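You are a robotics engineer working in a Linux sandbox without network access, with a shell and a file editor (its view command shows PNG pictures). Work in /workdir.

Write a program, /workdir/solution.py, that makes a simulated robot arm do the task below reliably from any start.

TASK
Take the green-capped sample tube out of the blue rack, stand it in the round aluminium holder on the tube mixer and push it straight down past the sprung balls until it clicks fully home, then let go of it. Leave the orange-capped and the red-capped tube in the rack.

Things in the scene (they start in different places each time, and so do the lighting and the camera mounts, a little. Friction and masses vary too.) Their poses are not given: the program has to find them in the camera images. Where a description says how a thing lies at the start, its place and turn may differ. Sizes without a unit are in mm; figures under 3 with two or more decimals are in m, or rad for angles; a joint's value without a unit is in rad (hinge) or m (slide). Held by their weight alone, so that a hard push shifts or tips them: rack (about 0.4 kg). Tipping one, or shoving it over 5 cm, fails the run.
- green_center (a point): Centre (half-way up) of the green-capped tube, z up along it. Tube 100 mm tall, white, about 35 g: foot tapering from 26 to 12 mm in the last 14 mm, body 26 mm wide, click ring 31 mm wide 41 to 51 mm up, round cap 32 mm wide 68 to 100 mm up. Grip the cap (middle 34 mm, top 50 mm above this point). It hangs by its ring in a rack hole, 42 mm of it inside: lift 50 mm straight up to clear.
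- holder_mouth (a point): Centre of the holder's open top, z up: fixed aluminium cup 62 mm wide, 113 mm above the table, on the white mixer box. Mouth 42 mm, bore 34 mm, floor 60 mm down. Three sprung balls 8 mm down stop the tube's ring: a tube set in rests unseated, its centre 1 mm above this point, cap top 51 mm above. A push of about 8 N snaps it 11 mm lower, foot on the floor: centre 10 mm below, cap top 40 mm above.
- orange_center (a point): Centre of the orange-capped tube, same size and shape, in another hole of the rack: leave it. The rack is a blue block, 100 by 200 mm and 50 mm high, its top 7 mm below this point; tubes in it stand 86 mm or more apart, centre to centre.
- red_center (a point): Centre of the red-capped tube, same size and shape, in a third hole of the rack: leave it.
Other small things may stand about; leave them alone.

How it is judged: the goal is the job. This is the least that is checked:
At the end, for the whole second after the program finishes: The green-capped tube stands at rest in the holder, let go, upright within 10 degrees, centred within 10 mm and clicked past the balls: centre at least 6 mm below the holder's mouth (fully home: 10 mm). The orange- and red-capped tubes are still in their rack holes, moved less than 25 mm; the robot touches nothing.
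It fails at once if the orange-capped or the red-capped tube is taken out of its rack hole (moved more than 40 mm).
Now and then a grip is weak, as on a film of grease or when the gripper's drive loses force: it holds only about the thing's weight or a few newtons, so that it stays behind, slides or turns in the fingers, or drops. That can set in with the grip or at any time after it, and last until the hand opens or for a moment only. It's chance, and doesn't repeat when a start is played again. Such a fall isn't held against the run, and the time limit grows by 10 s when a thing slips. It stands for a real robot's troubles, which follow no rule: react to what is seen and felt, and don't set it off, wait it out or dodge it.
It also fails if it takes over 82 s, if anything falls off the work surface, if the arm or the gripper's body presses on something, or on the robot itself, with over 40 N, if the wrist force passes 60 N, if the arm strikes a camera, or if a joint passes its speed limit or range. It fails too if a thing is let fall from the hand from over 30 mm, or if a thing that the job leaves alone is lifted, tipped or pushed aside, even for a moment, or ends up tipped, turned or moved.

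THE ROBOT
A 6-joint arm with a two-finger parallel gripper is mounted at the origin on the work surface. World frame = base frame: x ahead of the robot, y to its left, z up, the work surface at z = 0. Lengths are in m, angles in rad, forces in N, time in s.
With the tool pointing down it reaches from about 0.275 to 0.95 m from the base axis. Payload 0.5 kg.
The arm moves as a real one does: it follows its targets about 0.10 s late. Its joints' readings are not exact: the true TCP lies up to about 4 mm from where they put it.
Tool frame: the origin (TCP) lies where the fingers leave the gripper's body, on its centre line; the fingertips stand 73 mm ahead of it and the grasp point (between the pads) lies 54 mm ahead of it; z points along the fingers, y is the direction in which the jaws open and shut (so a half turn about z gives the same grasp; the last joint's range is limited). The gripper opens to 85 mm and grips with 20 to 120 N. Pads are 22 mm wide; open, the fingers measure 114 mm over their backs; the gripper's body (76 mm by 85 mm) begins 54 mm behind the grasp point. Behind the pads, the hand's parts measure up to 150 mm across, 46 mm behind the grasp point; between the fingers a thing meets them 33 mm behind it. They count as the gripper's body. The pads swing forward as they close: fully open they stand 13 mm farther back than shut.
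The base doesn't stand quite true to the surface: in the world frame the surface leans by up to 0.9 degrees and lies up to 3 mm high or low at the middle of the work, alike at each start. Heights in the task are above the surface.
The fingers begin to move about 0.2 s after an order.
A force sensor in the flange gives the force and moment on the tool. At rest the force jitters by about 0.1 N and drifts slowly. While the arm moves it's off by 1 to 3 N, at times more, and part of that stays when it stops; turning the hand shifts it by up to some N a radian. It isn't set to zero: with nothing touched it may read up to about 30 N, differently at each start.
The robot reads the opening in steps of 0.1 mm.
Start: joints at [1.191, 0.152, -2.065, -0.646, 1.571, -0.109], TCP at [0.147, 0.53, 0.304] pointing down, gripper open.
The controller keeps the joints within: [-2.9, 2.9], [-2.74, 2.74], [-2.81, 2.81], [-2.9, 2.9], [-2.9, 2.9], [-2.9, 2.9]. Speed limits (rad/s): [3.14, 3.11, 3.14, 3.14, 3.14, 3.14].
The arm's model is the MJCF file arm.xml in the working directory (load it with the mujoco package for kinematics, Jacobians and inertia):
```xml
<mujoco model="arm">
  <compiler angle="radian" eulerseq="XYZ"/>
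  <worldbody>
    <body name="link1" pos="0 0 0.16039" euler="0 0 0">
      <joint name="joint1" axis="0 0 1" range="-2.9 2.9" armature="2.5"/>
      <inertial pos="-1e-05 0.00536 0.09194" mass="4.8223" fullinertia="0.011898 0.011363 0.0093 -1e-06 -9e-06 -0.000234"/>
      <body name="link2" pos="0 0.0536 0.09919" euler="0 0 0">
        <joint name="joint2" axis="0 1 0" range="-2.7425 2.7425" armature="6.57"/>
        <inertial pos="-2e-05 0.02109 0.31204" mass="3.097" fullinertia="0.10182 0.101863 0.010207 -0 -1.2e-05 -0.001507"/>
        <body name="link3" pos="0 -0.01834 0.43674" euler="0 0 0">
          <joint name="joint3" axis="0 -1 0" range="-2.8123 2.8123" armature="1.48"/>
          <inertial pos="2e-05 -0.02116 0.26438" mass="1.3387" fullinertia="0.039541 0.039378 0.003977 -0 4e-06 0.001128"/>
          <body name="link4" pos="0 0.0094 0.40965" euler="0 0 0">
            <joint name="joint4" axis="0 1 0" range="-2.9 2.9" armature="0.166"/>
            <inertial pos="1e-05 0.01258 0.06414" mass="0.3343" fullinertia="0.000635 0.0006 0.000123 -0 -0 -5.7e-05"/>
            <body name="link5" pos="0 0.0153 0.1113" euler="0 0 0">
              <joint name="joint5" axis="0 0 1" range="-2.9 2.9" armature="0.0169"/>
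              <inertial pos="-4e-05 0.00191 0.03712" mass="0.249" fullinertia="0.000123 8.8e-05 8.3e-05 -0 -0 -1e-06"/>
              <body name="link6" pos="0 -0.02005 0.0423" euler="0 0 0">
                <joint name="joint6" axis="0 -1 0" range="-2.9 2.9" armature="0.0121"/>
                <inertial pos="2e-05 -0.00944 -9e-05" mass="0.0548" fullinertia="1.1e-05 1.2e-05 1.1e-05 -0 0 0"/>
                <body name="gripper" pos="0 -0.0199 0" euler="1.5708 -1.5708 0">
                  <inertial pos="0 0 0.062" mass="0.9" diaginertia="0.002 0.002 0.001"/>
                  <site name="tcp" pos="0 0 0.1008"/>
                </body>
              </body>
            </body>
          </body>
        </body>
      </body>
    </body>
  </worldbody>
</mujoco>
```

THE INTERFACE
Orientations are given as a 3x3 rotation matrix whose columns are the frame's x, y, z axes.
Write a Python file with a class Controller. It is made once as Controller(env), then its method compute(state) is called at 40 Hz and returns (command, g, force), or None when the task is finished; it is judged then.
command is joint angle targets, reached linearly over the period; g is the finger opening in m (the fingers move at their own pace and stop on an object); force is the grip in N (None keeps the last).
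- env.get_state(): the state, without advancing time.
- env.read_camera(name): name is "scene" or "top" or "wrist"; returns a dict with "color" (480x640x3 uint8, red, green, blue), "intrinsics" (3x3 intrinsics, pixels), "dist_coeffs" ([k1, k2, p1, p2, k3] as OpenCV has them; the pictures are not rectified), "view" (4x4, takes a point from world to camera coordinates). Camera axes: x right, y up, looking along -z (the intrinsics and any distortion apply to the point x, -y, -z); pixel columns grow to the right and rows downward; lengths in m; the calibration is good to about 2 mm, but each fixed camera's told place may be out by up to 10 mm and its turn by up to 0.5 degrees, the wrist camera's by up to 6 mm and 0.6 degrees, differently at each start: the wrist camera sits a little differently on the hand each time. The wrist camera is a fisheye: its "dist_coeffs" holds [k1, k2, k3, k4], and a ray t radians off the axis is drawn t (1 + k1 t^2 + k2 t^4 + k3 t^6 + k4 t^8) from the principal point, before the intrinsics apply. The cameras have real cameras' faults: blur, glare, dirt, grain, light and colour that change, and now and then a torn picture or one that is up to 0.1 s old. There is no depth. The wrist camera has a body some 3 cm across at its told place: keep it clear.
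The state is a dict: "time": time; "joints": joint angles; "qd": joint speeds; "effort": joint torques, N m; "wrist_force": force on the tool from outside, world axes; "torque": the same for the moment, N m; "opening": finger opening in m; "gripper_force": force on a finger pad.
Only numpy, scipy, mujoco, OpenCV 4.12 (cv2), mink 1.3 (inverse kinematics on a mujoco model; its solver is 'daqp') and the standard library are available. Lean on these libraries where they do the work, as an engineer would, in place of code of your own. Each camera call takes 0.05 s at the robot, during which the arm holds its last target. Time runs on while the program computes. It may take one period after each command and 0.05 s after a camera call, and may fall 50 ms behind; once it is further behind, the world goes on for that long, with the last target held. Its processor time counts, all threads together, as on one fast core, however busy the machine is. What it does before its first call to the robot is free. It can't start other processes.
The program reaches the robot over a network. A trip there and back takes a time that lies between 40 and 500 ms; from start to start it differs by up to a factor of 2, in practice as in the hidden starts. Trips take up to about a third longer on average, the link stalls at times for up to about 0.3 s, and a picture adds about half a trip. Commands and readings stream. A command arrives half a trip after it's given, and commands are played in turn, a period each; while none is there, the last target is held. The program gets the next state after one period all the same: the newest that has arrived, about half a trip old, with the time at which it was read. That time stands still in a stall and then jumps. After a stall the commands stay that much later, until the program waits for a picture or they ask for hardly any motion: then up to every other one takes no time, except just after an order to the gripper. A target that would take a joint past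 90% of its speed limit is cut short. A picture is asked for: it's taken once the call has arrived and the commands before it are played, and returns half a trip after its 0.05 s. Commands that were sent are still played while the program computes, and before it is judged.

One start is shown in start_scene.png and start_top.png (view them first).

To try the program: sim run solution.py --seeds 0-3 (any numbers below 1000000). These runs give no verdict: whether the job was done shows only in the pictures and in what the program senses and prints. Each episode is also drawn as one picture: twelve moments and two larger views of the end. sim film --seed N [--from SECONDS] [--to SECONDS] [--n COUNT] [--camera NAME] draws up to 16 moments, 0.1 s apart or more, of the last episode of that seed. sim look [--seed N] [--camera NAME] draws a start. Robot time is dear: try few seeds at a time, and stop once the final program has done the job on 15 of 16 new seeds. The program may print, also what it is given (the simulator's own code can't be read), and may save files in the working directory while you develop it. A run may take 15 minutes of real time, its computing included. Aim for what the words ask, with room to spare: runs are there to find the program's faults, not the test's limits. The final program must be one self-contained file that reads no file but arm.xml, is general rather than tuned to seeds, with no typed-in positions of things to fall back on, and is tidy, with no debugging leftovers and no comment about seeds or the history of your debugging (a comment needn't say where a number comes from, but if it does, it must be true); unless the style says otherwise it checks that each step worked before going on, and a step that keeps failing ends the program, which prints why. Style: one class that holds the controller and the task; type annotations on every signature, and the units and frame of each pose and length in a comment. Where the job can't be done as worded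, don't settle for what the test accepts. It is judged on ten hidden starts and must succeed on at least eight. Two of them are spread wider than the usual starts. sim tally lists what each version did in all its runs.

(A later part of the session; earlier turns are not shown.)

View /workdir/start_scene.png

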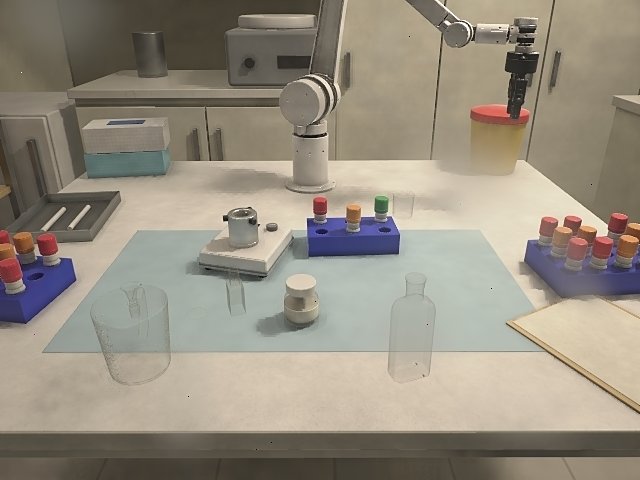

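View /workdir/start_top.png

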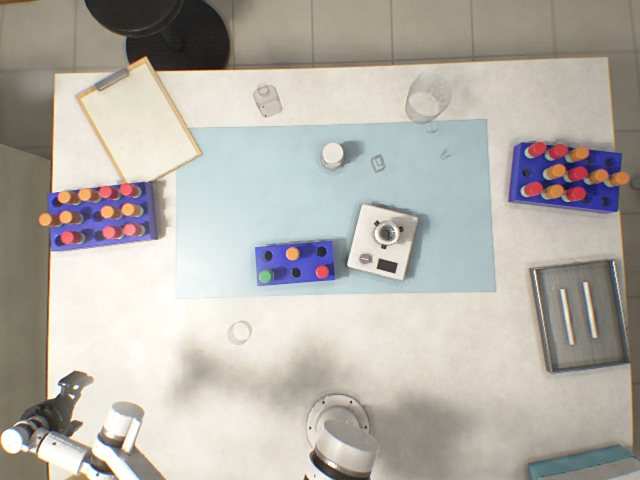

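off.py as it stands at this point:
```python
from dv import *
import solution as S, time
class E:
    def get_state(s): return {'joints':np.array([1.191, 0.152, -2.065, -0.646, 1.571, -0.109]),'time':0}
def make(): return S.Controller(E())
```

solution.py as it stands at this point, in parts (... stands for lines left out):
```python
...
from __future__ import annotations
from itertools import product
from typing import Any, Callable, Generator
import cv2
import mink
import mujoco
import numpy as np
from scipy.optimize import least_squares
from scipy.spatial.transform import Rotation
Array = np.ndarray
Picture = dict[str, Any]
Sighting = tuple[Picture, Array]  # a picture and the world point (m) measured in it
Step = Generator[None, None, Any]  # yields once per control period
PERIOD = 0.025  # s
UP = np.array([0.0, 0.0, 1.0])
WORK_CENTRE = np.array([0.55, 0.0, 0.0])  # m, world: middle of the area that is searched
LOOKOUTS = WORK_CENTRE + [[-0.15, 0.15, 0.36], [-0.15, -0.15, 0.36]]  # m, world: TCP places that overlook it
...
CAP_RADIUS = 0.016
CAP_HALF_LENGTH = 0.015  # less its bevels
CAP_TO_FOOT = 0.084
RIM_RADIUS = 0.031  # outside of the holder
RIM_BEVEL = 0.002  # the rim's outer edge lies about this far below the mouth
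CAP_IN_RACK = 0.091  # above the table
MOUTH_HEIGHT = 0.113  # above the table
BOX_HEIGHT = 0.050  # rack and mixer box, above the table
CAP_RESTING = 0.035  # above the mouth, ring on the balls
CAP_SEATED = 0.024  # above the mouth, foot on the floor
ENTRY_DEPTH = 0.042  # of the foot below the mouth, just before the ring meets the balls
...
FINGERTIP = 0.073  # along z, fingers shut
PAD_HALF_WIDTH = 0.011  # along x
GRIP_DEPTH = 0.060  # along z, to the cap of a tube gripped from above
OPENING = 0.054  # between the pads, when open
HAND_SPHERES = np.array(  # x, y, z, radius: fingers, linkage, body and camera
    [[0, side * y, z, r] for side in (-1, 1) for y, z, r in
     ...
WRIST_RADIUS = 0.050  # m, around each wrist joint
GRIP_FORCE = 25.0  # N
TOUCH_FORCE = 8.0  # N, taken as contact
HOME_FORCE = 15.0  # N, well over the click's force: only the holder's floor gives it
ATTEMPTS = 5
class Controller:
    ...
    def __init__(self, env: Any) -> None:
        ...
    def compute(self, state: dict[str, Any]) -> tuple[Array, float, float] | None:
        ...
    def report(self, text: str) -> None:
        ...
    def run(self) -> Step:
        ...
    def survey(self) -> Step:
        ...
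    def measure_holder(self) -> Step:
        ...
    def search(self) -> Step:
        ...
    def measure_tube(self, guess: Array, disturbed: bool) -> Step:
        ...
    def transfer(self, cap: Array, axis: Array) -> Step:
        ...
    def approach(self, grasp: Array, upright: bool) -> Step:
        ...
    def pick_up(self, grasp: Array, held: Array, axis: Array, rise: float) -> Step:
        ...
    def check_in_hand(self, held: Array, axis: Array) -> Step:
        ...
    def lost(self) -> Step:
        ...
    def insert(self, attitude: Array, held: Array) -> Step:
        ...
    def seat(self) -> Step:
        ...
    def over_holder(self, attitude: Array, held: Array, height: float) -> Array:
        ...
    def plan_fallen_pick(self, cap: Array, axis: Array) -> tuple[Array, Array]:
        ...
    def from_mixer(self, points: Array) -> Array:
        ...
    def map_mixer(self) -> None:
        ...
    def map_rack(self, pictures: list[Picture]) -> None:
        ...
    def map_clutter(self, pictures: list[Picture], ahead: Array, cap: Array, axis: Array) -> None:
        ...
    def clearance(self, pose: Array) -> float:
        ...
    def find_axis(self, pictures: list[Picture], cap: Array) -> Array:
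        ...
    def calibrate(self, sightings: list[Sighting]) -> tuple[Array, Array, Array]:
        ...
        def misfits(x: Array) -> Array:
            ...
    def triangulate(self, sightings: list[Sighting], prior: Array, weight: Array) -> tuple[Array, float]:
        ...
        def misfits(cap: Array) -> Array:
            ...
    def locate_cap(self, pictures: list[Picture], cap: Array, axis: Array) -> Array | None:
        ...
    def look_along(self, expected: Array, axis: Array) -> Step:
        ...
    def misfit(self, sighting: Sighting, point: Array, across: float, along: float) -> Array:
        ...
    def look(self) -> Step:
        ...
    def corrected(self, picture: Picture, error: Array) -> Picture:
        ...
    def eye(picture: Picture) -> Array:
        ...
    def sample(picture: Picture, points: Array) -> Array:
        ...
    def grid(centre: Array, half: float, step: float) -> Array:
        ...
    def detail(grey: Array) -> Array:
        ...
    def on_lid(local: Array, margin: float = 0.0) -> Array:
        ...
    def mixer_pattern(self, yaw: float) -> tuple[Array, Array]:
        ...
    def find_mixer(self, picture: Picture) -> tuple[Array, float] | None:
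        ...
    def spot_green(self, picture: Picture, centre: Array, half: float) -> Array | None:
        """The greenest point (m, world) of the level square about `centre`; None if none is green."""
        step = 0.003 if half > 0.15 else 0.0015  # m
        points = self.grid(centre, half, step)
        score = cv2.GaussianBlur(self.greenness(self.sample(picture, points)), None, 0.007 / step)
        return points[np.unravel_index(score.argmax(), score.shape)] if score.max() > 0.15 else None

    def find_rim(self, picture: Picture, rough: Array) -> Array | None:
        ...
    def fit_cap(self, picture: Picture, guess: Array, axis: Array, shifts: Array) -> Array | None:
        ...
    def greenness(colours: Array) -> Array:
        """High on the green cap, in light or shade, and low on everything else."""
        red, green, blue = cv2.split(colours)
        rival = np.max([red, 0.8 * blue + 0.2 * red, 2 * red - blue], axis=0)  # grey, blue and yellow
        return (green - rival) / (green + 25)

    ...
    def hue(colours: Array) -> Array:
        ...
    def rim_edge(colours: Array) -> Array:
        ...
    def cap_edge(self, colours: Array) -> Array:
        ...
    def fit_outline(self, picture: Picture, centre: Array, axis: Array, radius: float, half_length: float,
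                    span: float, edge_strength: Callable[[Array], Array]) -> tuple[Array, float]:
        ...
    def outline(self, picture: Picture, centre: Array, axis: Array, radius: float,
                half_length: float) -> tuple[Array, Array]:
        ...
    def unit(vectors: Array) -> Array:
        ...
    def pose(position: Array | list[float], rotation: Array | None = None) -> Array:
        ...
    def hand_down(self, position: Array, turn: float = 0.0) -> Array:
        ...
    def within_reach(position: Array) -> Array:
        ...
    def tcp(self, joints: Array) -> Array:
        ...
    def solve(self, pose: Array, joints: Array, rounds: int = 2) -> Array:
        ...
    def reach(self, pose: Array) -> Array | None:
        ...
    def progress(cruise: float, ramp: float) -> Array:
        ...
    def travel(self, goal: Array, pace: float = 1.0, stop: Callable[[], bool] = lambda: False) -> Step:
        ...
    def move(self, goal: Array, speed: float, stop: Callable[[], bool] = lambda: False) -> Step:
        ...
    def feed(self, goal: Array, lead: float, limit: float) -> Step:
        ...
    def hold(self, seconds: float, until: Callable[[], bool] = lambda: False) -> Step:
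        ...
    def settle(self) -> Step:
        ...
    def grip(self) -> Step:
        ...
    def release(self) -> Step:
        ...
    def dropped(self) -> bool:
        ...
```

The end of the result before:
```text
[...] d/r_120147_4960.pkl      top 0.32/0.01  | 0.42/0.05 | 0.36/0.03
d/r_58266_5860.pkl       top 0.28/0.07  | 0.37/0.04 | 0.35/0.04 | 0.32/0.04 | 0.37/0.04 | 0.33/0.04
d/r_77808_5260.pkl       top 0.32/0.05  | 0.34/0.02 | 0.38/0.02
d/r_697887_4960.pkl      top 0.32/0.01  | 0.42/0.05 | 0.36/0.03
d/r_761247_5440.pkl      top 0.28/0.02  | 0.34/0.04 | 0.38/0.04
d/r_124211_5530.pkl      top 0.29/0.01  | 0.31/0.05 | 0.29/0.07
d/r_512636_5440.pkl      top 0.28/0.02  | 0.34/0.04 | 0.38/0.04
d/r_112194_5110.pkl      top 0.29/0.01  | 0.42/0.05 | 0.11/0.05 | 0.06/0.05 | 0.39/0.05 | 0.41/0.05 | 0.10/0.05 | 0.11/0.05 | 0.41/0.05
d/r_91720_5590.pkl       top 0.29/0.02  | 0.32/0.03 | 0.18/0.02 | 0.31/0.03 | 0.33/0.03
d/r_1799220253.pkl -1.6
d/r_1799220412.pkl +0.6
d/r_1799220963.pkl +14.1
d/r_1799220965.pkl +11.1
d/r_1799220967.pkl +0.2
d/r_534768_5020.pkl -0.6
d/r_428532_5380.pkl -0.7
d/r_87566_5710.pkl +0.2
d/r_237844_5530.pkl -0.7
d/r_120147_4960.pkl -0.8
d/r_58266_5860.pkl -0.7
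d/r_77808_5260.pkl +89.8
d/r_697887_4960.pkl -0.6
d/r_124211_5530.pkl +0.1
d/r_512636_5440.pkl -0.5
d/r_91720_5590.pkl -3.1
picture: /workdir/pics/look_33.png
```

```bash
cd /workdir && cat > off12.py <<'E'
from off import *
c=make()
p,l,v=pickle.load(open('d/r_87566_5710.pkl','rb')); g=c.spot_green(p[0],S.WORK_CENTRE+S.CAP_IN_RACK*S.UP,0.48)
W=[q for q in p if q['name']=='wrist' and np.linalg.norm(c.eye(q)[:2]-g[:2])<0.12 and q['state']['opening']>0.045]
pts=c.grid(g,0.12,0.0015)
for q in W:
    col=c.sample(q,pts); s=cv2.GaussianBlur(c.greenness(col),None,0.007/0.0015); cb=cv2.GaussianBlur(col,None,3)
    k=np.unravel_index(s.argmax(),s.shape); far=np.linalg.norm(pts-pts[k],axis=2)>0.04
    k2=np.unravel_index((s*far).argmax(),s.shape); print(cb[k],s[k],project(q,pts[k2]),cb[k2],s[k2])
import os
for f in sorted(glob.glob('d/r_*.pkl'),key=os.path.getmtime):
    p,l,v=pickle.load(open(f,'rb')); out=''
    for q in p:
        pts=c.grid(S.WORK_CENTRE+0.05*S.UP,0.48,0.003)
        col=c.sample(q,pts); s=cv2.GaussianBlur(c.greenness(col),None,0.007/0.003); k=np.unravel_index(s.argmax(),s.shape)
        out+=f" {int(cv2.GaussianBlur(col,None,1.5)[k][1])}"
    print(f,out)
E
python off12.py
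```

View /workdir/pics/look_33.png

```text
[ 69.3089 188.4542 106.03  ] 0.35780248 [350.4866 301.9174] [ 3.4206 10.6571  3.2526] 0.1766827
[ 78.9939 200.5148 118.1395] 0.3361061 [305.9482 314.2054] [ 3.628  15.5485  3.8179] 0.281732
[ 83.1282 209.6232 123.9909] 0.31423548 [267.2115 271.4231] [70.6656 89.6249 69.3871] 0.13081174
[ 65.3324 185.1691 100.2694] 0.3805071 [355.4699 304.7429] [ 6.4785 13.9884  5.3815] 0.1607918
[ 80.113  197.6547 121.0018] 0.3198382 [306.3964 314.8145] [ 1.8259 12.3577  1.8359] 0.2649832
d/r_1799220253.pkl  243 85 109 134 162 196 89 70 112 118 114 138 114 217
d/r_1799220412.pkl  108 157 89 53 177 161 120 114 136 100 104 102 103 157
d/r_1799220963.pkl  122 45 144 125 169 181 73 39 45
d/r_1799220965.pkl  106 133 145 10 167 159 69 137 153 152
d/r_1799220967.pkl  147 98 48 99 172 162 138 158 163 163 166
d/r_346438_5940.pkl  120 60 21 139 16 79 59 205 119 165 197 219 102
d/r_534768_5020.pkl  152 52 70 77 154 186 103 184 163 160 89 18 72
d/r_428532_5380.pkl  166 116 120 194 180 194 181 158 159 169 61 161 161
d/r_87566_5710.pkl  73 64 87 11 189 201 113 211 187 198 106 172 146 151 167 151 152 61 26 177 195
d/r_978701_5440.pkl  111 73 96 99 182 175 107 171 148 175
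d/r_237844_5530.pkl  135 61 80 6 173 168 65 191 161 176 92 112 79
d/r_120147_4960.pkl  70 97 105 9 99 173 75 157 145 151 77 43 52
d/r_58266_5860.pkl  99 41 67 8 169 171 152 178 172 176 149 163 163 149 145 93 95
d/r_77808_5260.pkl  121 14 108 55 168 160 47 125 106 133 131
d/r_697887_4960.pkl  70 97 105 9 99 173 71 151 145 155 94 75 60
d/r_761247_5440.pkl  111 71 96 98 183 174 96 91 191 170 170
d/r_124211_5530.pkl  100 141 121 79 162 191 153 172 135 166 172 135 166 70 25 128 153
d/r_512636_5440.pkl  111 73 97 110 179 171 106 154 166 168 163 161 77
d/r_112194_5110.pkl  78 43 110 142 114 161 145 120 171 172 162 132
d/r_91720_5590.pkl  112 95 130 114 148 200 159 91 104 112 127
```

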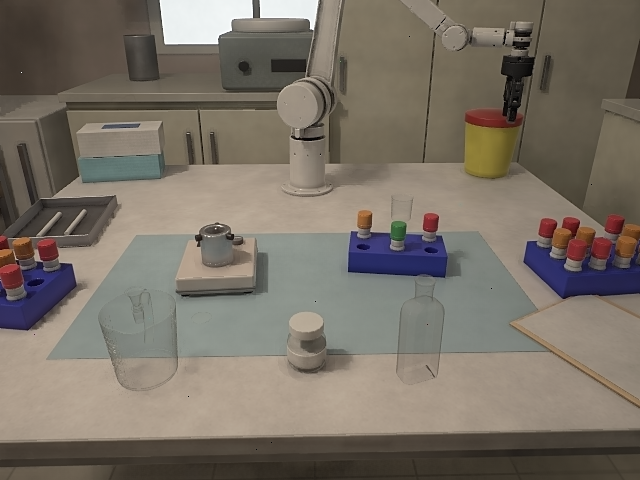

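```bash
cd /workdir && python - <<'E'
s=open('solution.py').read()
def rep(a,b):
    global s
    assert s.count(a)==1,a
    s=s.replace(a,b)
rep('''        rival = np.max([red, 0.8 * blue + 0.2 * red, 2 * red - blue], axis=0)  # grey, blue and yellow
        return (green - rival) / (green + 25)''','''        return (green - np.maximum(red, 0.8 * blue + 0.2 * red)) / (green + 25)''')
rep('''        score = cv2.GaussianBlur(self.greenness(self.sample(picture, points)), None, 0.007 / step)
''','''        colours = self.sample(picture, points)
        lit = colours[..., 1] > 30  # the black hand can have a green tint
        score = cv2.GaussianBlur(self.greenness(colours) * lit, None, 0.007 / step)
''')
open('solution.py','w').write(s)
E
cat > off13.py <<'E'
from off import *
import os
c=make()
for f in sorted(glob.glob('d/r_*.pkl'),key=os.path.getmtime):
    p,l,v=pickle.load(open(f,'rb')); out=''
    for q in p:
        pts=c.grid(S.WORK_CENTRE+0.07*S.UP,0.48,0.003)
        col=c.sample(q,pts); s=cv2.GaussianBlur(c.greenness(col)*(col[...,1]>30),None,0.007/0.003); k=np.unravel_index(s.argmax(),s.shape)
        far=np.linalg.norm(pts-pts[k],axis=2)>0.09
        out+=f" {int(100*s.max())}/{int(100*s[far].max())}"
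    print(f[2:10],out)
E
python off13.py
cat > smudge.txt <<'E'

_rc=_Env.read_camera
def _smudged(s,n):
    p=_rc(s,n); im=np.float32(p['color']); y,x=np.mgrid[:480,:640]
    if n=='top':
        g=cv2.GaussianBlur(_Base.greenness(im),None,3); v,u=np.unravel_index(g[100:330,100:540].argmax(),(230,440)); spots=[(u+100,v+100,.7)]
    else: spots=[(268,190,.6),(318,288,.8)]
    for u,v,a in spots:
        m=(a*np.exp(-((x-u)**2+(y-v)**2)/(2*24**2)))[...,None]; im=im*(1-m)+m*np.array((140,150,185))*im.mean()/110
    s.pics[-1]['color']=np.uint8(im)
    return {**p,'color':np.uint8(im)}
_Env.read_camera=_smudged
E
cat solution.py wrap.txt smudge.txt > devsm.py; cat solution.py wrap.txt > dev.py; sim run dev.py --seeds 104; sim run devsm.py --seeds 101,107
```

```text
r_179922  25/2 49/12 45/12 10/10 42/11 36/12 45/14 48/13 46/12 40/12 38/12 38/12 38/13 37/12
r_179922  33/4 32/10 36/11 9/9 36/10 34/11 39/11 38/10 39/11 39/7 39/10 38/10 41/10 39/7
r_179922  31/1 13/10 42/13 45/13 38/14 40/14 54/16 58/13 59/13
r_179922  30/2 40/3 36/3 3/3 36/3 41/3 47/5 46/4 44/3 44/3
r_179922  21/1 41/2 2/2 10/3 36/3 41/3 48/3 45/2 44/3 44/3 43/3
r_346438  32/3 48/14 13/13 11/11 13/13 44/14 45/15 38/13 47/13 43/13 41/13 35/12 48/13
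r_534768  31/7 51/13 48/14 13/13 43/15 41/16 48/18 37/14 39/14 41/14 55/13 28/16 56/15
r_428532  29/2 28/4 5/5 8/6 24/5 29/5 30/4 27/5 21/5 27/5 28/26 29/6 27/5
r_87566_  32/2 47/11 43/15 11/9 38/16 35/17 43/13 33/19 40/15 34/16 44/12 35/10 32/11 35/10 35/9 32/12 36/10 48/9 8/8 40/12 39/13
r_978701  29/1 40/8 40/8 8/8 37/9 41/10 44/8 31/8 32/8 36/8
r_237844  31/3 42/10 15/11 10/9 37/10 39/11 51/14 32/11 34/11 35/11 46/15 51/48 48/11
r_120147  35/1 50/16 44/11 11/10 44/16 38/17 59/17 39/11 41/12 38/14 54/12 39/39 57/12
r_58266_  28/6 40/36 34/6 6/6 39/8 38/8 42/7 33/7 38/8 36/7 43/7 32/6 32/6 36/6 39/7 37/6 40/6
r_77808_  32/4 7/7 20/7 33/6 36/8 40/4 46/3 38/5 39/6 36/3 28/7
r_697887  35/1 50/16 44/11 11/10 44/16 38/17 54/16 39/12 41/14 39/14 47/10 23/17 57/13
r_761247  29/1 41/8 40/8 8/8 37/9 41/9 44/9 43/9 29/8 32/8 37/8
r_124211  33/3 12/7 32/7 41/9 34/9 30/15 38/9 34/14 30/8 29/8 33/15 32/8 26/8 45/12 12/9 29/10 30/10
r_512636  29/1 40/8 40/8 8/8 37/9 41/9 45/9 35/7 36/8 37/10 40/7 50/7 48/7
r_112194  30/0 7/6 43/7 6/5 44/9 13/9 9/9 41/9 43/8 12/11 12/9 42/8
r_91720_  30/1 41/6 22/6 5/4 34/16 18/18 32/6 36/5 22/17 41/5 42/5
seed 104: ran (38.26 s, 0.31 s of it while the program computed)
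  peaks (forces smoothed over 0.04 s; joint_speed as a share of its limit): {'wrist_N': 21.03, 'joint_speed': 0.6}
  printed:
    [ 8.7 s] holder at [ 520.5 -156.1  113.8] mm
    [16.0 s] cap at [603.1 358.4  93.3] mm, axis [0. 0. 1.]
    [35.2 s] pushed: floor felt, cap +0.4 mm from home by the camera
    [36.6 s] done: the tube is home and let go
    d/r_353351_5110.pkl
seed 104 drawn, picture: /workdir/pics/film_37_104.png
1 run
seed 101: ran (34.94 s, 0.44 s of it while the program computed)
  peaks (forces smoothed over 0.04 s; joint_speed as a share of its limit): {'wrist_N': 22.59, 'joint_speed': 0.6}
  printed:
    [ 9.6 s] holder at [557.7 166.  115.4] mm
    [16.1 s] cap at [650.6 -57.5  93.5] mm, axis [0. 0. 1.]
    [32.1 s] pushed: floor felt, cap +0.6 mm from home by the camera
    [33.5 s] done: the tube is home and let go
    d/r_485919_5530.pkl
seed 107: ran (43.4 s, 0.31 s of it while the program computed)
  peaks (forces smoothed over 0.04 s; joint_speed as a share of its limit): {'wrist_N': 23.04, 'joint_speed': 0.6}
  printed:
    [12.2 s] holder at [ 532.2 -223.8  110.6] mm
    [19.4 s] cap at [461.  268.8  90.8] mm, axis [0. 0. 1.]
    [40.4 s] pushed: floor felt, cap -2.8 mm from home by the joints
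    [41.9 s] done: the tube is home and let go
    d/r_48135_5260.pkl
seed 101 drawn, picture: /workdir/pics/film_39_101.png
seed 107 drawn, picture: /workdir/pics/film_39_107.png
2 run
```

```bash
cd /workdir && sed -i 's/score.max() > 0.15 else None/score.max() > 0.18 else None/' solution.py && diff prev.py solution.py; awk 'length>120' solution.py; sim run solution.py --seeds 200-203
```

```text
30a31
> LOOKOUTS = WORK_CENTRE + [[-0.15, 0.15, 0.36], [-0.15, -0.15, 0.36]]  # m, world: TCP places that overlook it
119,123c120,125
<         for camera in ("top", "top", "wrist"):
<             if camera == "wrist":
<                 yield from self.travel(self.hand_down(WORK_CENTRE + [-0.15, 0, 0.36]))
<                 yield from self.hold(0.5)
<             picture = self.env.read_camera(camera)
---
>         for lookout in (None, None, *LOOKOUTS):  # the top camera twice, then the wrist camera
>             if lookout is None:
>                 picture = self.env.read_camera("top")
>             else:
>                 yield from self.travel(self.hand_down(lookout))
>                 picture = yield from self.look()
162,163c164
<         lookouts = (np.r_[here[:2, 3], 0.28], WORK_CENTRE + [-0.2, 0.15, 0.36], WORK_CENTRE + [-0.2, -0.15, 0.36])
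<         for lookout in lookouts:  # m, world: places of the TCP
---
>         for lookout in (np.r_[here[:2, 3], 0.28], *LOOKOUTS):
176c177,179
<         for turn in (0.0, 0.7, -0.7, 0.3):  # rad
---
>         # The hand's turn (rad) and offset (m, tool x and y). The first puts the camera overhead; the others
>         # bring the cap to other parts of the picture, clear of glare or of dirt on the lens.
>         for turn, *offset in ((0.0, -0.07, 0.0), (0.3, -0.11, 0.05), (-0.3, -0.11, -0.05), (0.7, -0.14, 0.0)):
178,179c181,182
<             behind = self.within_reach(over[:3, 3] - 0.07 * over[:3, 0])  # puts the camera overhead
<             places = [behind + side * 0.06 * over[:3, 1] for side in (-1, 1)]  # m, world
---
>             middle = over[:3, 3] + over[:3, :2] @ offset
>             places = [self.within_reach(middle) + side * 0.06 * over[:3, 1] for side in (-1, 1)]  # m, world
313c316
<         """Push the tube home, let go and draw back. Returns whether it was felt and seen to be home."""
---
>         """Push the tube home, let go and draw back. Returns whether force and height show it is home."""
324a328
>             stopped = self.tcp(self.state["joints"])[2, 3] - GRIP_DEPTH  # m, world z of the cap, by the joints
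328,331c332,334
<             if cap is None:
<                 break
<             proud = cap[2] - self.mouth[2] - CAP_SEATED  # m
<             self.report(f"pushed: floor {'felt' if felt else 'not felt'}, cap {1000 * proud:+.1f} mm from home")
---
>             proud = (stopped if cap is None else cap[2]) - self.mouth[2] - CAP_SEATED  # m
>             self.report(f"pushed: floor {'felt' if felt else 'not felt'}, cap {1000 * proud:+.1f} mm from home"
>                         f" by the {'joints' if cap is None else 'camera'}")
585c588,590
<         score = cv2.GaussianBlur(self.greenness(self.sample(picture, points)), None, 0.007 / step)
---
>         colours = self.sample(picture, points)
>         lit = colours[..., 1] > 30  # the black hand can have a green tint
>         score = cv2.GaussianBlur(self.greenness(colours) * lit, None, 0.007 / step)
seed 200: ran (32.26 s, 0.23 s of it while the program computed)
  peaks (forces smoothed over 0.04 s; joint_speed as a share of its limit): {'wrist_N': 26.05, 'joint_speed': 0.6}
  printed:
    [ 8.1 s] holder at [ 540.4 -176.2  111.2] mm
    [11.8 s] cap at [486.9 306.3  90.5] mm, axis [0. 0. 1.]
    [29.4 s] pushed: floor felt, cap +2.2 mm from home by the camera
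    [30.8 s] done: the tube is home and let go
seed 201: ran (32.22 s, 0.2 s of it while the program computed)
  peaks (forces smoothed over 0.04 s; joint_speed as a share of its limit): {'wrist_N': 23.04, 'joint_speed': 0.6}
  printed:
    [ 8.4 s] holder at [ 551.3 -179.5  111.4] mm
    [12.4 s] cap at [467.9 206.2  91.1] mm, axis [0. 0. 1.]
    [29.3 s] pushed: floor felt, cap +0.3 mm from home by the camera
    [30.7 s] done: the tube is home and let go
seed 202: ran (31.77 s, 0.28 s of it while the program computed)
  peaks (forces smoothed over 0.04 s; joint_speed as a share of its limit): {'wrist_N': 23.97, 'joint_speed': 0.6}
  printed:
    [ 8.3 s] holder at [ 513.1 -187.3  111.1] mm
    [12.2 s] cap at [485.5  77.5  90. ] mm, axis [0. 0. 1.]
    [28.8 s] pushed: floor felt, cap +2.0 mm from home by the camera
    [30.2 s] done: the tube is home and let go
seed 203: ran (45.73 s, 0.28 s of it while the program computed)
  peaks (forces smoothed over 0.04 s; joint_speed as a share of its limit): {'wrist_N': 21.36, 'joint_speed': 0.6}
  printed:
    [ 8.2 s] holder at [ 514.5 -145.1  109.1] mm
    [12.1 s] cap at [606.6 102.6  87.2] mm, axis [0. 0. 1.]
    [17.7 s] the tube has slid 11 mm: setting it down to grip it again
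    [39.3 s] pushed: floor not felt, cap -1.2 mm from home by the camera
    [42.8 s] pushed: floor felt, cap -1.2 mm from home by the camera
    [44.2 s] done: the tube is home and let go
seed 200 drawn, picture: /workdir/pics/film_43_200.png
seed 201 drawn, picture: /workdir/pics/film_43_201.png
seed 202 drawn, picture: /workdir/pics/film_43_202.png
seed 203 drawn, picture: /workdir/pics/film_43_203.png
4 run
```

```bash
cd /workdir && sim run solution.py --seeds 204-207
```

View /workdir/pics/film_43_203.png

```text
seed 204: ran (31.94 s, 0.27 s of it while the program computed)
  peaks (forces smoothed over 0.04 s; joint_speed as a share of its limit): {'wrist_N': 23.71, 'joint_speed': 0.6}
  printed:
    [ 8.2 s] holder at [ 484.1 -211.4  111.4] mm
    [12.0 s] cap at [509.9 344.4  90.1] mm, axis [0. 0. 1.]
    [29.1 s] pushed: floor felt, cap +0.3 mm from home by the camera
    [30.4 s] done: the tube is home and let go
seed 205: ran (34.54 s, 0.26 s of it while the program computed)
  peaks (forces smoothed over 0.04 s; joint_speed as a share of its limit): {'wrist_N': 22.81, 'joint_speed': 0.6}
  printed:
    [ 8.7 s] holder at [ 525.  -217.9  113.9] mm
    [12.8 s] cap at [459.3  96.9  92.5] mm, axis [0. 0. 1.]
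    [31.5 s] pushed: floor felt, cap +0.1 mm from home by the camera
    [32.9 s] done: the tube is home and let go
seed 206: ran (38.01 s, 0.27 s of it while the program computed)
  peaks (forces smoothed over 0.04 s; joint_speed as a share of its limit): {'wrist_N': 22.2, 'joint_speed': 0.61}
  printed:
    [ 8.4 s] holder at [ 572.  -220.7  111.2] mm
    [12.2 s] cap at [509.  278.4  88.1] mm, axis [0. 0. 1.]
    [30.0 s] pushed: floor not felt, cap +11.1 mm from home by the camera
    [35.1 s] pushed: floor felt, cap +1.1 mm from home by the camera
    [36.5 s] done: the tube is home and let go
seed 207: ran (30.84 s, 0.25 s of it while the program computed)
  peaks (forces smoothed over 0.04 s; joint_speed as a share of its limit): {'wrist_N': 18.93, 'joint_speed': 0.6}
  printed:
    [ 8.0 s] holder at [ 564.1 -183.4  112.8] mm
    [11.8 s] cap at [416.9 181.   91.5] mm, axis [0. 0. 1.]
    [28.0 s] pushed: floor felt, cap -1.4 mm from home by the camera
    [29.4 s] done: the tube is home and let go
seed 204 drawn, picture: /workdir/pics/film_47_204.png
seed 205 drawn, picture: /workdir/pics/film_47_205.png
seed 206 drawn, picture: /workdir/pics/film_47_206.png
seed 207 drawn, picture: /workdir/pics/film_47_207.png
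4 run
```

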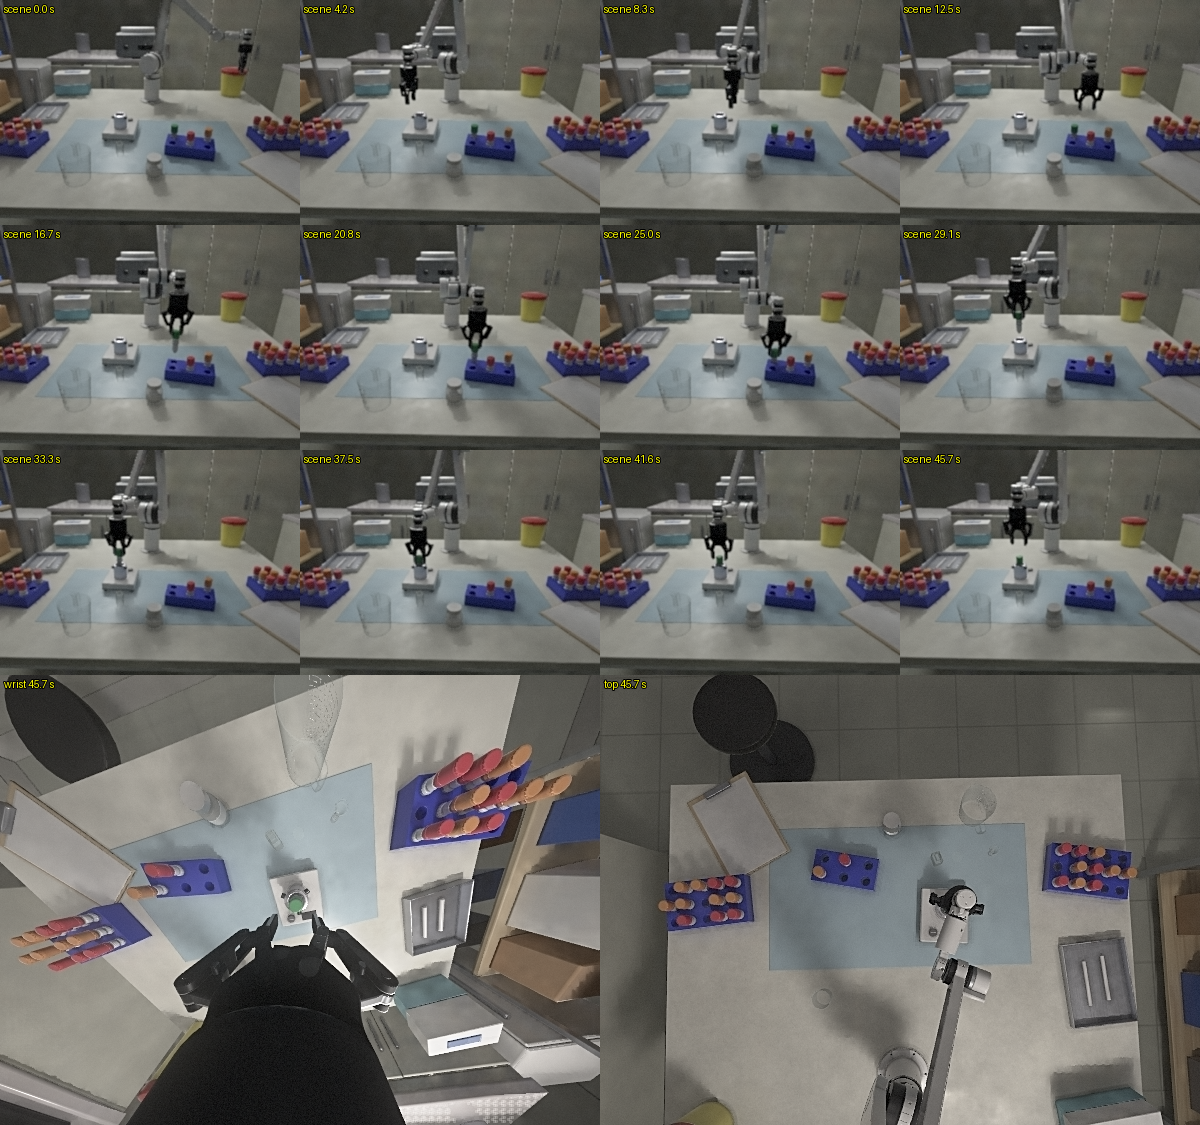

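```bash
cd /workdir && sim run solution.py --seeds 208-211
```

```text
seed 208: ran (34.02 s, 0.28 s of it while the program computed)
  peaks (forces smoothed over 0.04 s; joint_speed as a share of its limit): {'wrist_N': 20.91, 'joint_speed': 0.6}
  printed:
    [ 8.5 s] holder at [ 575.7 -152.2  114.2] mm
    [12.4 s] cap at [538.9 284.8  93.4] mm, axis [0. 0. 1.]
    [31.0 s] pushed: floor felt, cap +1.8 mm from home by the camera
    [32.4 s] done: the tube is home and let go
seed 209: ran (31.99 s, 0.41 s of it while the program computed)
  peaks (forces smoothed over 0.04 s; joint_speed as a share of its limit): {'wrist_N': 28.66, 'joint_speed': 0.6}
  printed:
    [ 7.7 s] holder at [498.6 189.  116.2] mm
    [11.5 s] cap at [ 596.6 -100.8   93.8] mm, axis [0. 0. 1.]
    [29.0 s] pushed: floor felt, cap +0.7 mm from home by the camera
    [30.4 s] done: the tube is home and let go
seed 210: ran (34.8 s, 0.28 s of it while the program computed)
  peaks (forces smoothed over 0.04 s; joint_speed as a share of its limit): {'wrist_N': 23.68, 'joint_speed': 0.6}
  printed:
    [ 8.0 s] holder at [538.1 198.6 114.2] mm
    [12.2 s] cap at [ 604.1 -286.5   91.7] mm, axis [0. 0. 1.]
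    [31.7 s] pushed: floor felt, cap +2.5 mm from home by the camera
    [33.2 s] done: the tube is home and let go
seed 211: ran (32.47 s, 0.28 s of it while the program computed)
  peaks (forces smoothed over 0.04 s; joint_speed as a share of its limit): {'wrist_N': 24.41, 'joint_speed': 0.6}
  printed:
    [ 8.3 s] holder at [ 515.7 -131.7  112.3] mm
    [12.1 s] cap at [643.4 274.8  91.4] mm, axis [0. 0. 1.]
    [29.5 s] pushed: floor felt, cap +2.5 mm from home by the camera
    [30.9 s] done: the tube is home and let go
seed 208 drawn, picture: /workdir/pics/film_51_208.png
seed 209 drawn, picture: /workdir/pics/film_51_209.png
seed 210 drawn, picture: /workdir/pics/film_51_210.png
seed 211 drawn, picture: /workdir/pics/film_51_211.png
4 run
```

```bash
cd /workdir && sim run solution.py --seeds 212-215
```

```text
seed 212: ran (33.51 s, 0.3 s of it while the program computed)
  peaks (forces smoothed over 0.04 s; joint_speed as a share of its limit): {'wrist_N': 21.61, 'joint_speed': 0.6}
  printed:
    [ 7.9 s] holder at [524.3 159.8 114.5] mm
    [12.0 s] cap at [ 526.5 -212.9   92.3] mm, axis [0. 0. 1.]
    [30.4 s] pushed: floor felt, cap -0.9 mm from home by the camera
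    [31.9 s] done: the tube is home and let go
seed 213: ran (34.51 s, 0.28 s of it while the program computed)
  peaks (forces smoothed over 0.04 s; joint_speed as a share of its limit): {'wrist_N': 26.12, 'joint_speed': 0.6}
  printed:
    [ 7.9 s] holder at [531.3 200.8 113.9] mm
    [12.1 s] cap at [ 483.8 -190.1   91.4] mm, axis [0. 0. 1.]
    [31.4 s] pushed: floor felt, cap +3.1 mm from home by the camera
    [32.9 s] done: the tube is home and let go
seed 214: ran (22.61 s, 0.2 s of it while the program computed)
  peaks (forces smoothed over 0.04 s; joint_speed as a share of its limit): {'wrist_N': 1.71, 'joint_speed': 0.6}
  printed:
    [21.2 s] giving up: the views of the holder do not agree
seed 215: ran (34.08 s, 0.28 s of it while the program computed)
  peaks (forces smoothed over 0.04 s; joint_speed as a share of its limit): {'wrist_N': 23.7, 'joint_speed': 0.6}
  printed:
    [ 8.6 s] holder at [ 535.3 -223.8  111.1] mm
    [12.6 s] cap at [504.2 157.4  90.2] mm, axis [0. 0. 1.]
    [31.1 s] pushed: floor felt, cap -0.5 mm from home by the camera
    [32.5 s] done: the tube is home and let go
seed 212 drawn, picture: /workdir/pics/film_55_212.png
seed 213 drawn, picture: /workdir/pics/film_55_213.png
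seed 214 drawn, picture: /workdir/pics/film_55_214.png
seed 215 drawn, picture: /workdir/pics/film_55_215.png
4 run
```

```bash
cd /workdir && python - <<'E'
import cv2,glob,numpy as np
ims=[]
for s in range(200,216):
    im=cv2.imread(glob.glob(f'pics/film_*_{s}.png')[-1])
    a=cv2.resize(im[450+75:450+175,900+70:900+250],(360,200),interpolation=2); b=cv2.resize(im[675+170:675+270,210:390],(360,200),interpolation=2)
    t=np.vstack([a,b]); cv2.putText(t,str(s),(5,20),0,0.7,(0,255,255),2); ims.append(t)
cv2.imwrite('m.png',np.vstack([np.hstack(ims[i:i+4]) for i in range(0,16,4)]))
E
sim film --seed 214 --camera wrist --from 3 --to 21 --n 12; sim tally
```

View /workdir/m.png

View /workdir/pics/film_55_214.png

```text
picture: /workdir/pics/part_4_214.png
versions 1-3: 7 runs
version 4, dev.py: 4 runs, on seeds 40-43; peak wrist force 18 N, highest fall 0 mm, largest shift of a thing to be left alone 1 mm
version 5, dev.py: 1 runs, on seeds 43; peak wrist force 2 N, highest fall 0 mm, largest shift of a thing to be left alone 0 mm
version 6, devdrop.py: 4 runs, on seeds 43-46; peak wrist force 60 N, highest fall 107 mm, largest shift of a thing to be left alone 5 mm
version 7, devdrop.py: 4 runs, on seeds 47-50; peak wrist force 24 N, highest fall 100 mm, largest shift of a thing to be left alone 14 mm
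version 8, devdrop.py: 4 runs, on seeds 49-52; peak wrist force 25 N, highest fall 145 mm, largest shift of a thing to be left alone 2 mm
version 9, devdrop.py: 1 runs, on seeds 49; peak wrist force 23 N, highest fall 111 mm, largest shift of a thing to be left alone 1 mm
version 10, devdrop.py: 1 runs, on seeds 48; peak wrist force 25 N, highest fall 78 mm, largest shift of a thing to be left alone 1 mm
version 11, solution.py: 8 runs, on seeds 100-107; peak wrist force 22 N, highest fall 0 mm, largest shift of a thing to be left alone 2 mm
version 12, dev.py: 2 runs, on seeds 102,104; peak wrist force 22 N, highest fall 0 mm, largest shift of a thing to be left alone 1 mm
version 13, dev.py: 1 runs, on seeds 104; peak wrist force 21 N, highest fall 0 mm, largest shift of a thing to be left alone 1 mm
version 14, devsm.py: 2 runs, on seeds 101,107; peak wrist force 23 N, highest fall 0 mm, largest shift of a thing to be left alone 1 mm
version 15, solution.py as it stands: 16 runs, on seeds 200-215; peak wrist force 29 N, highest fall 0 mm, largest shift of a thing to be left alone 2 mm
```

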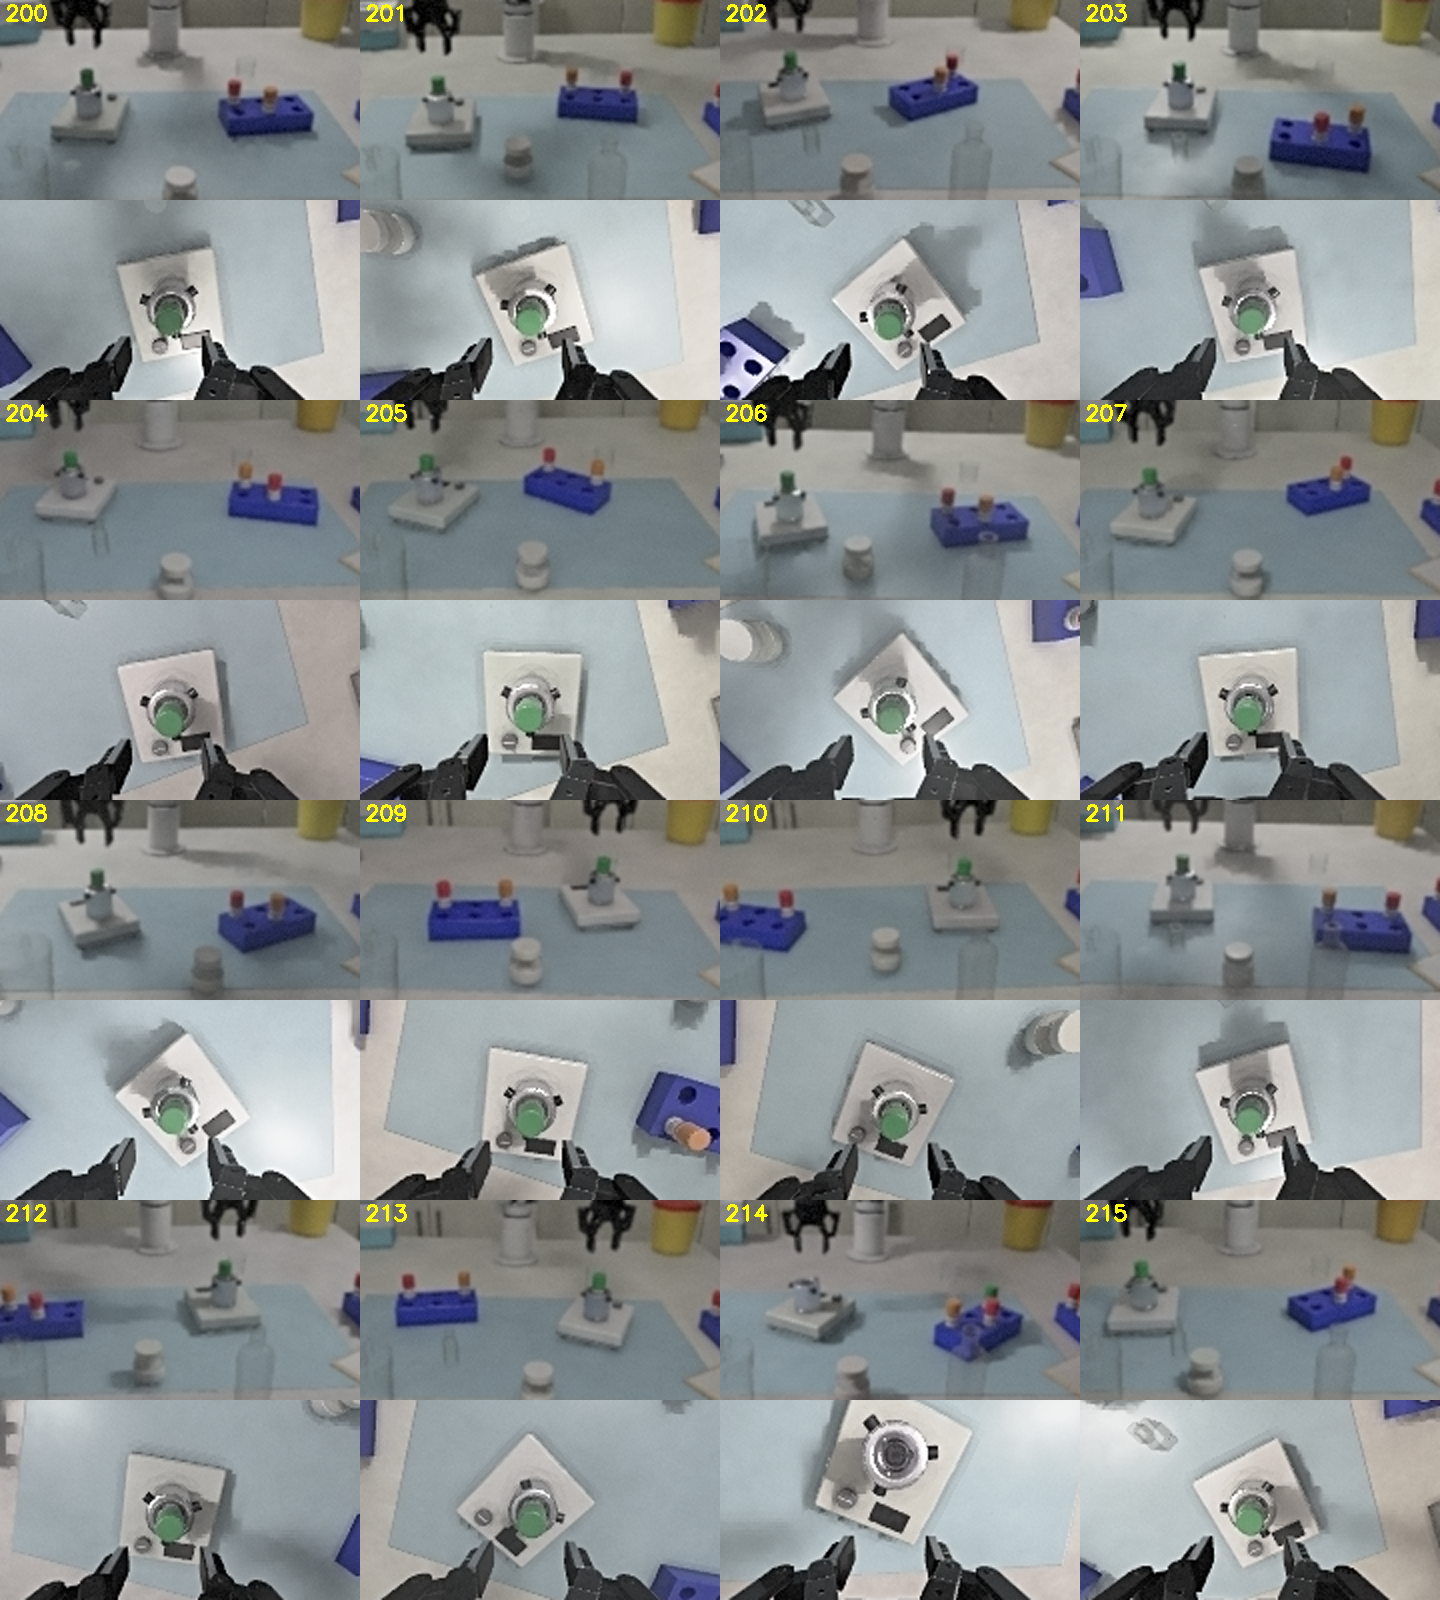

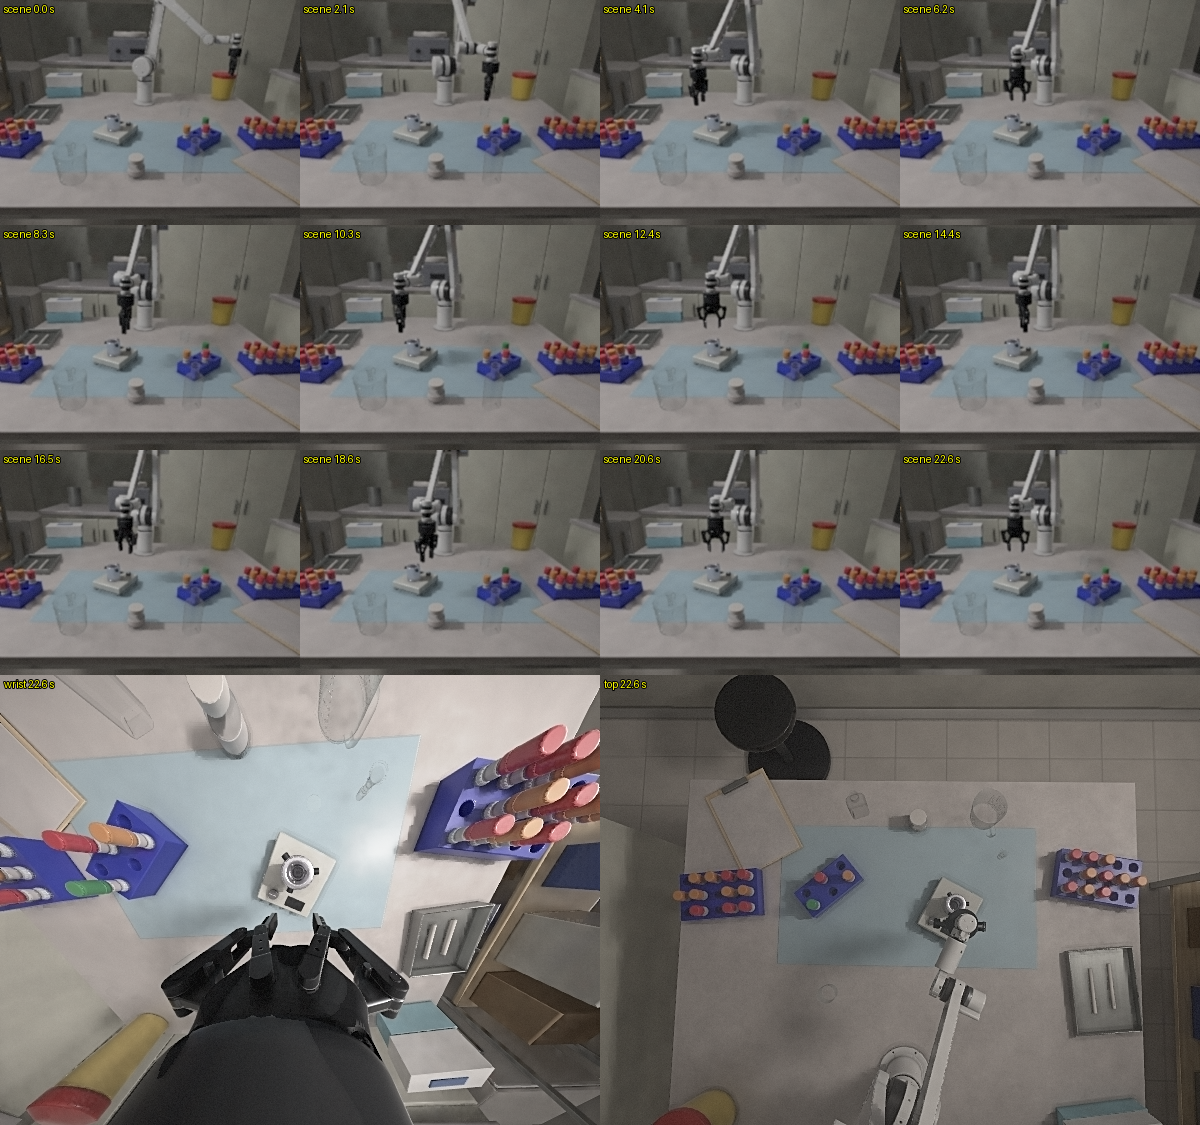

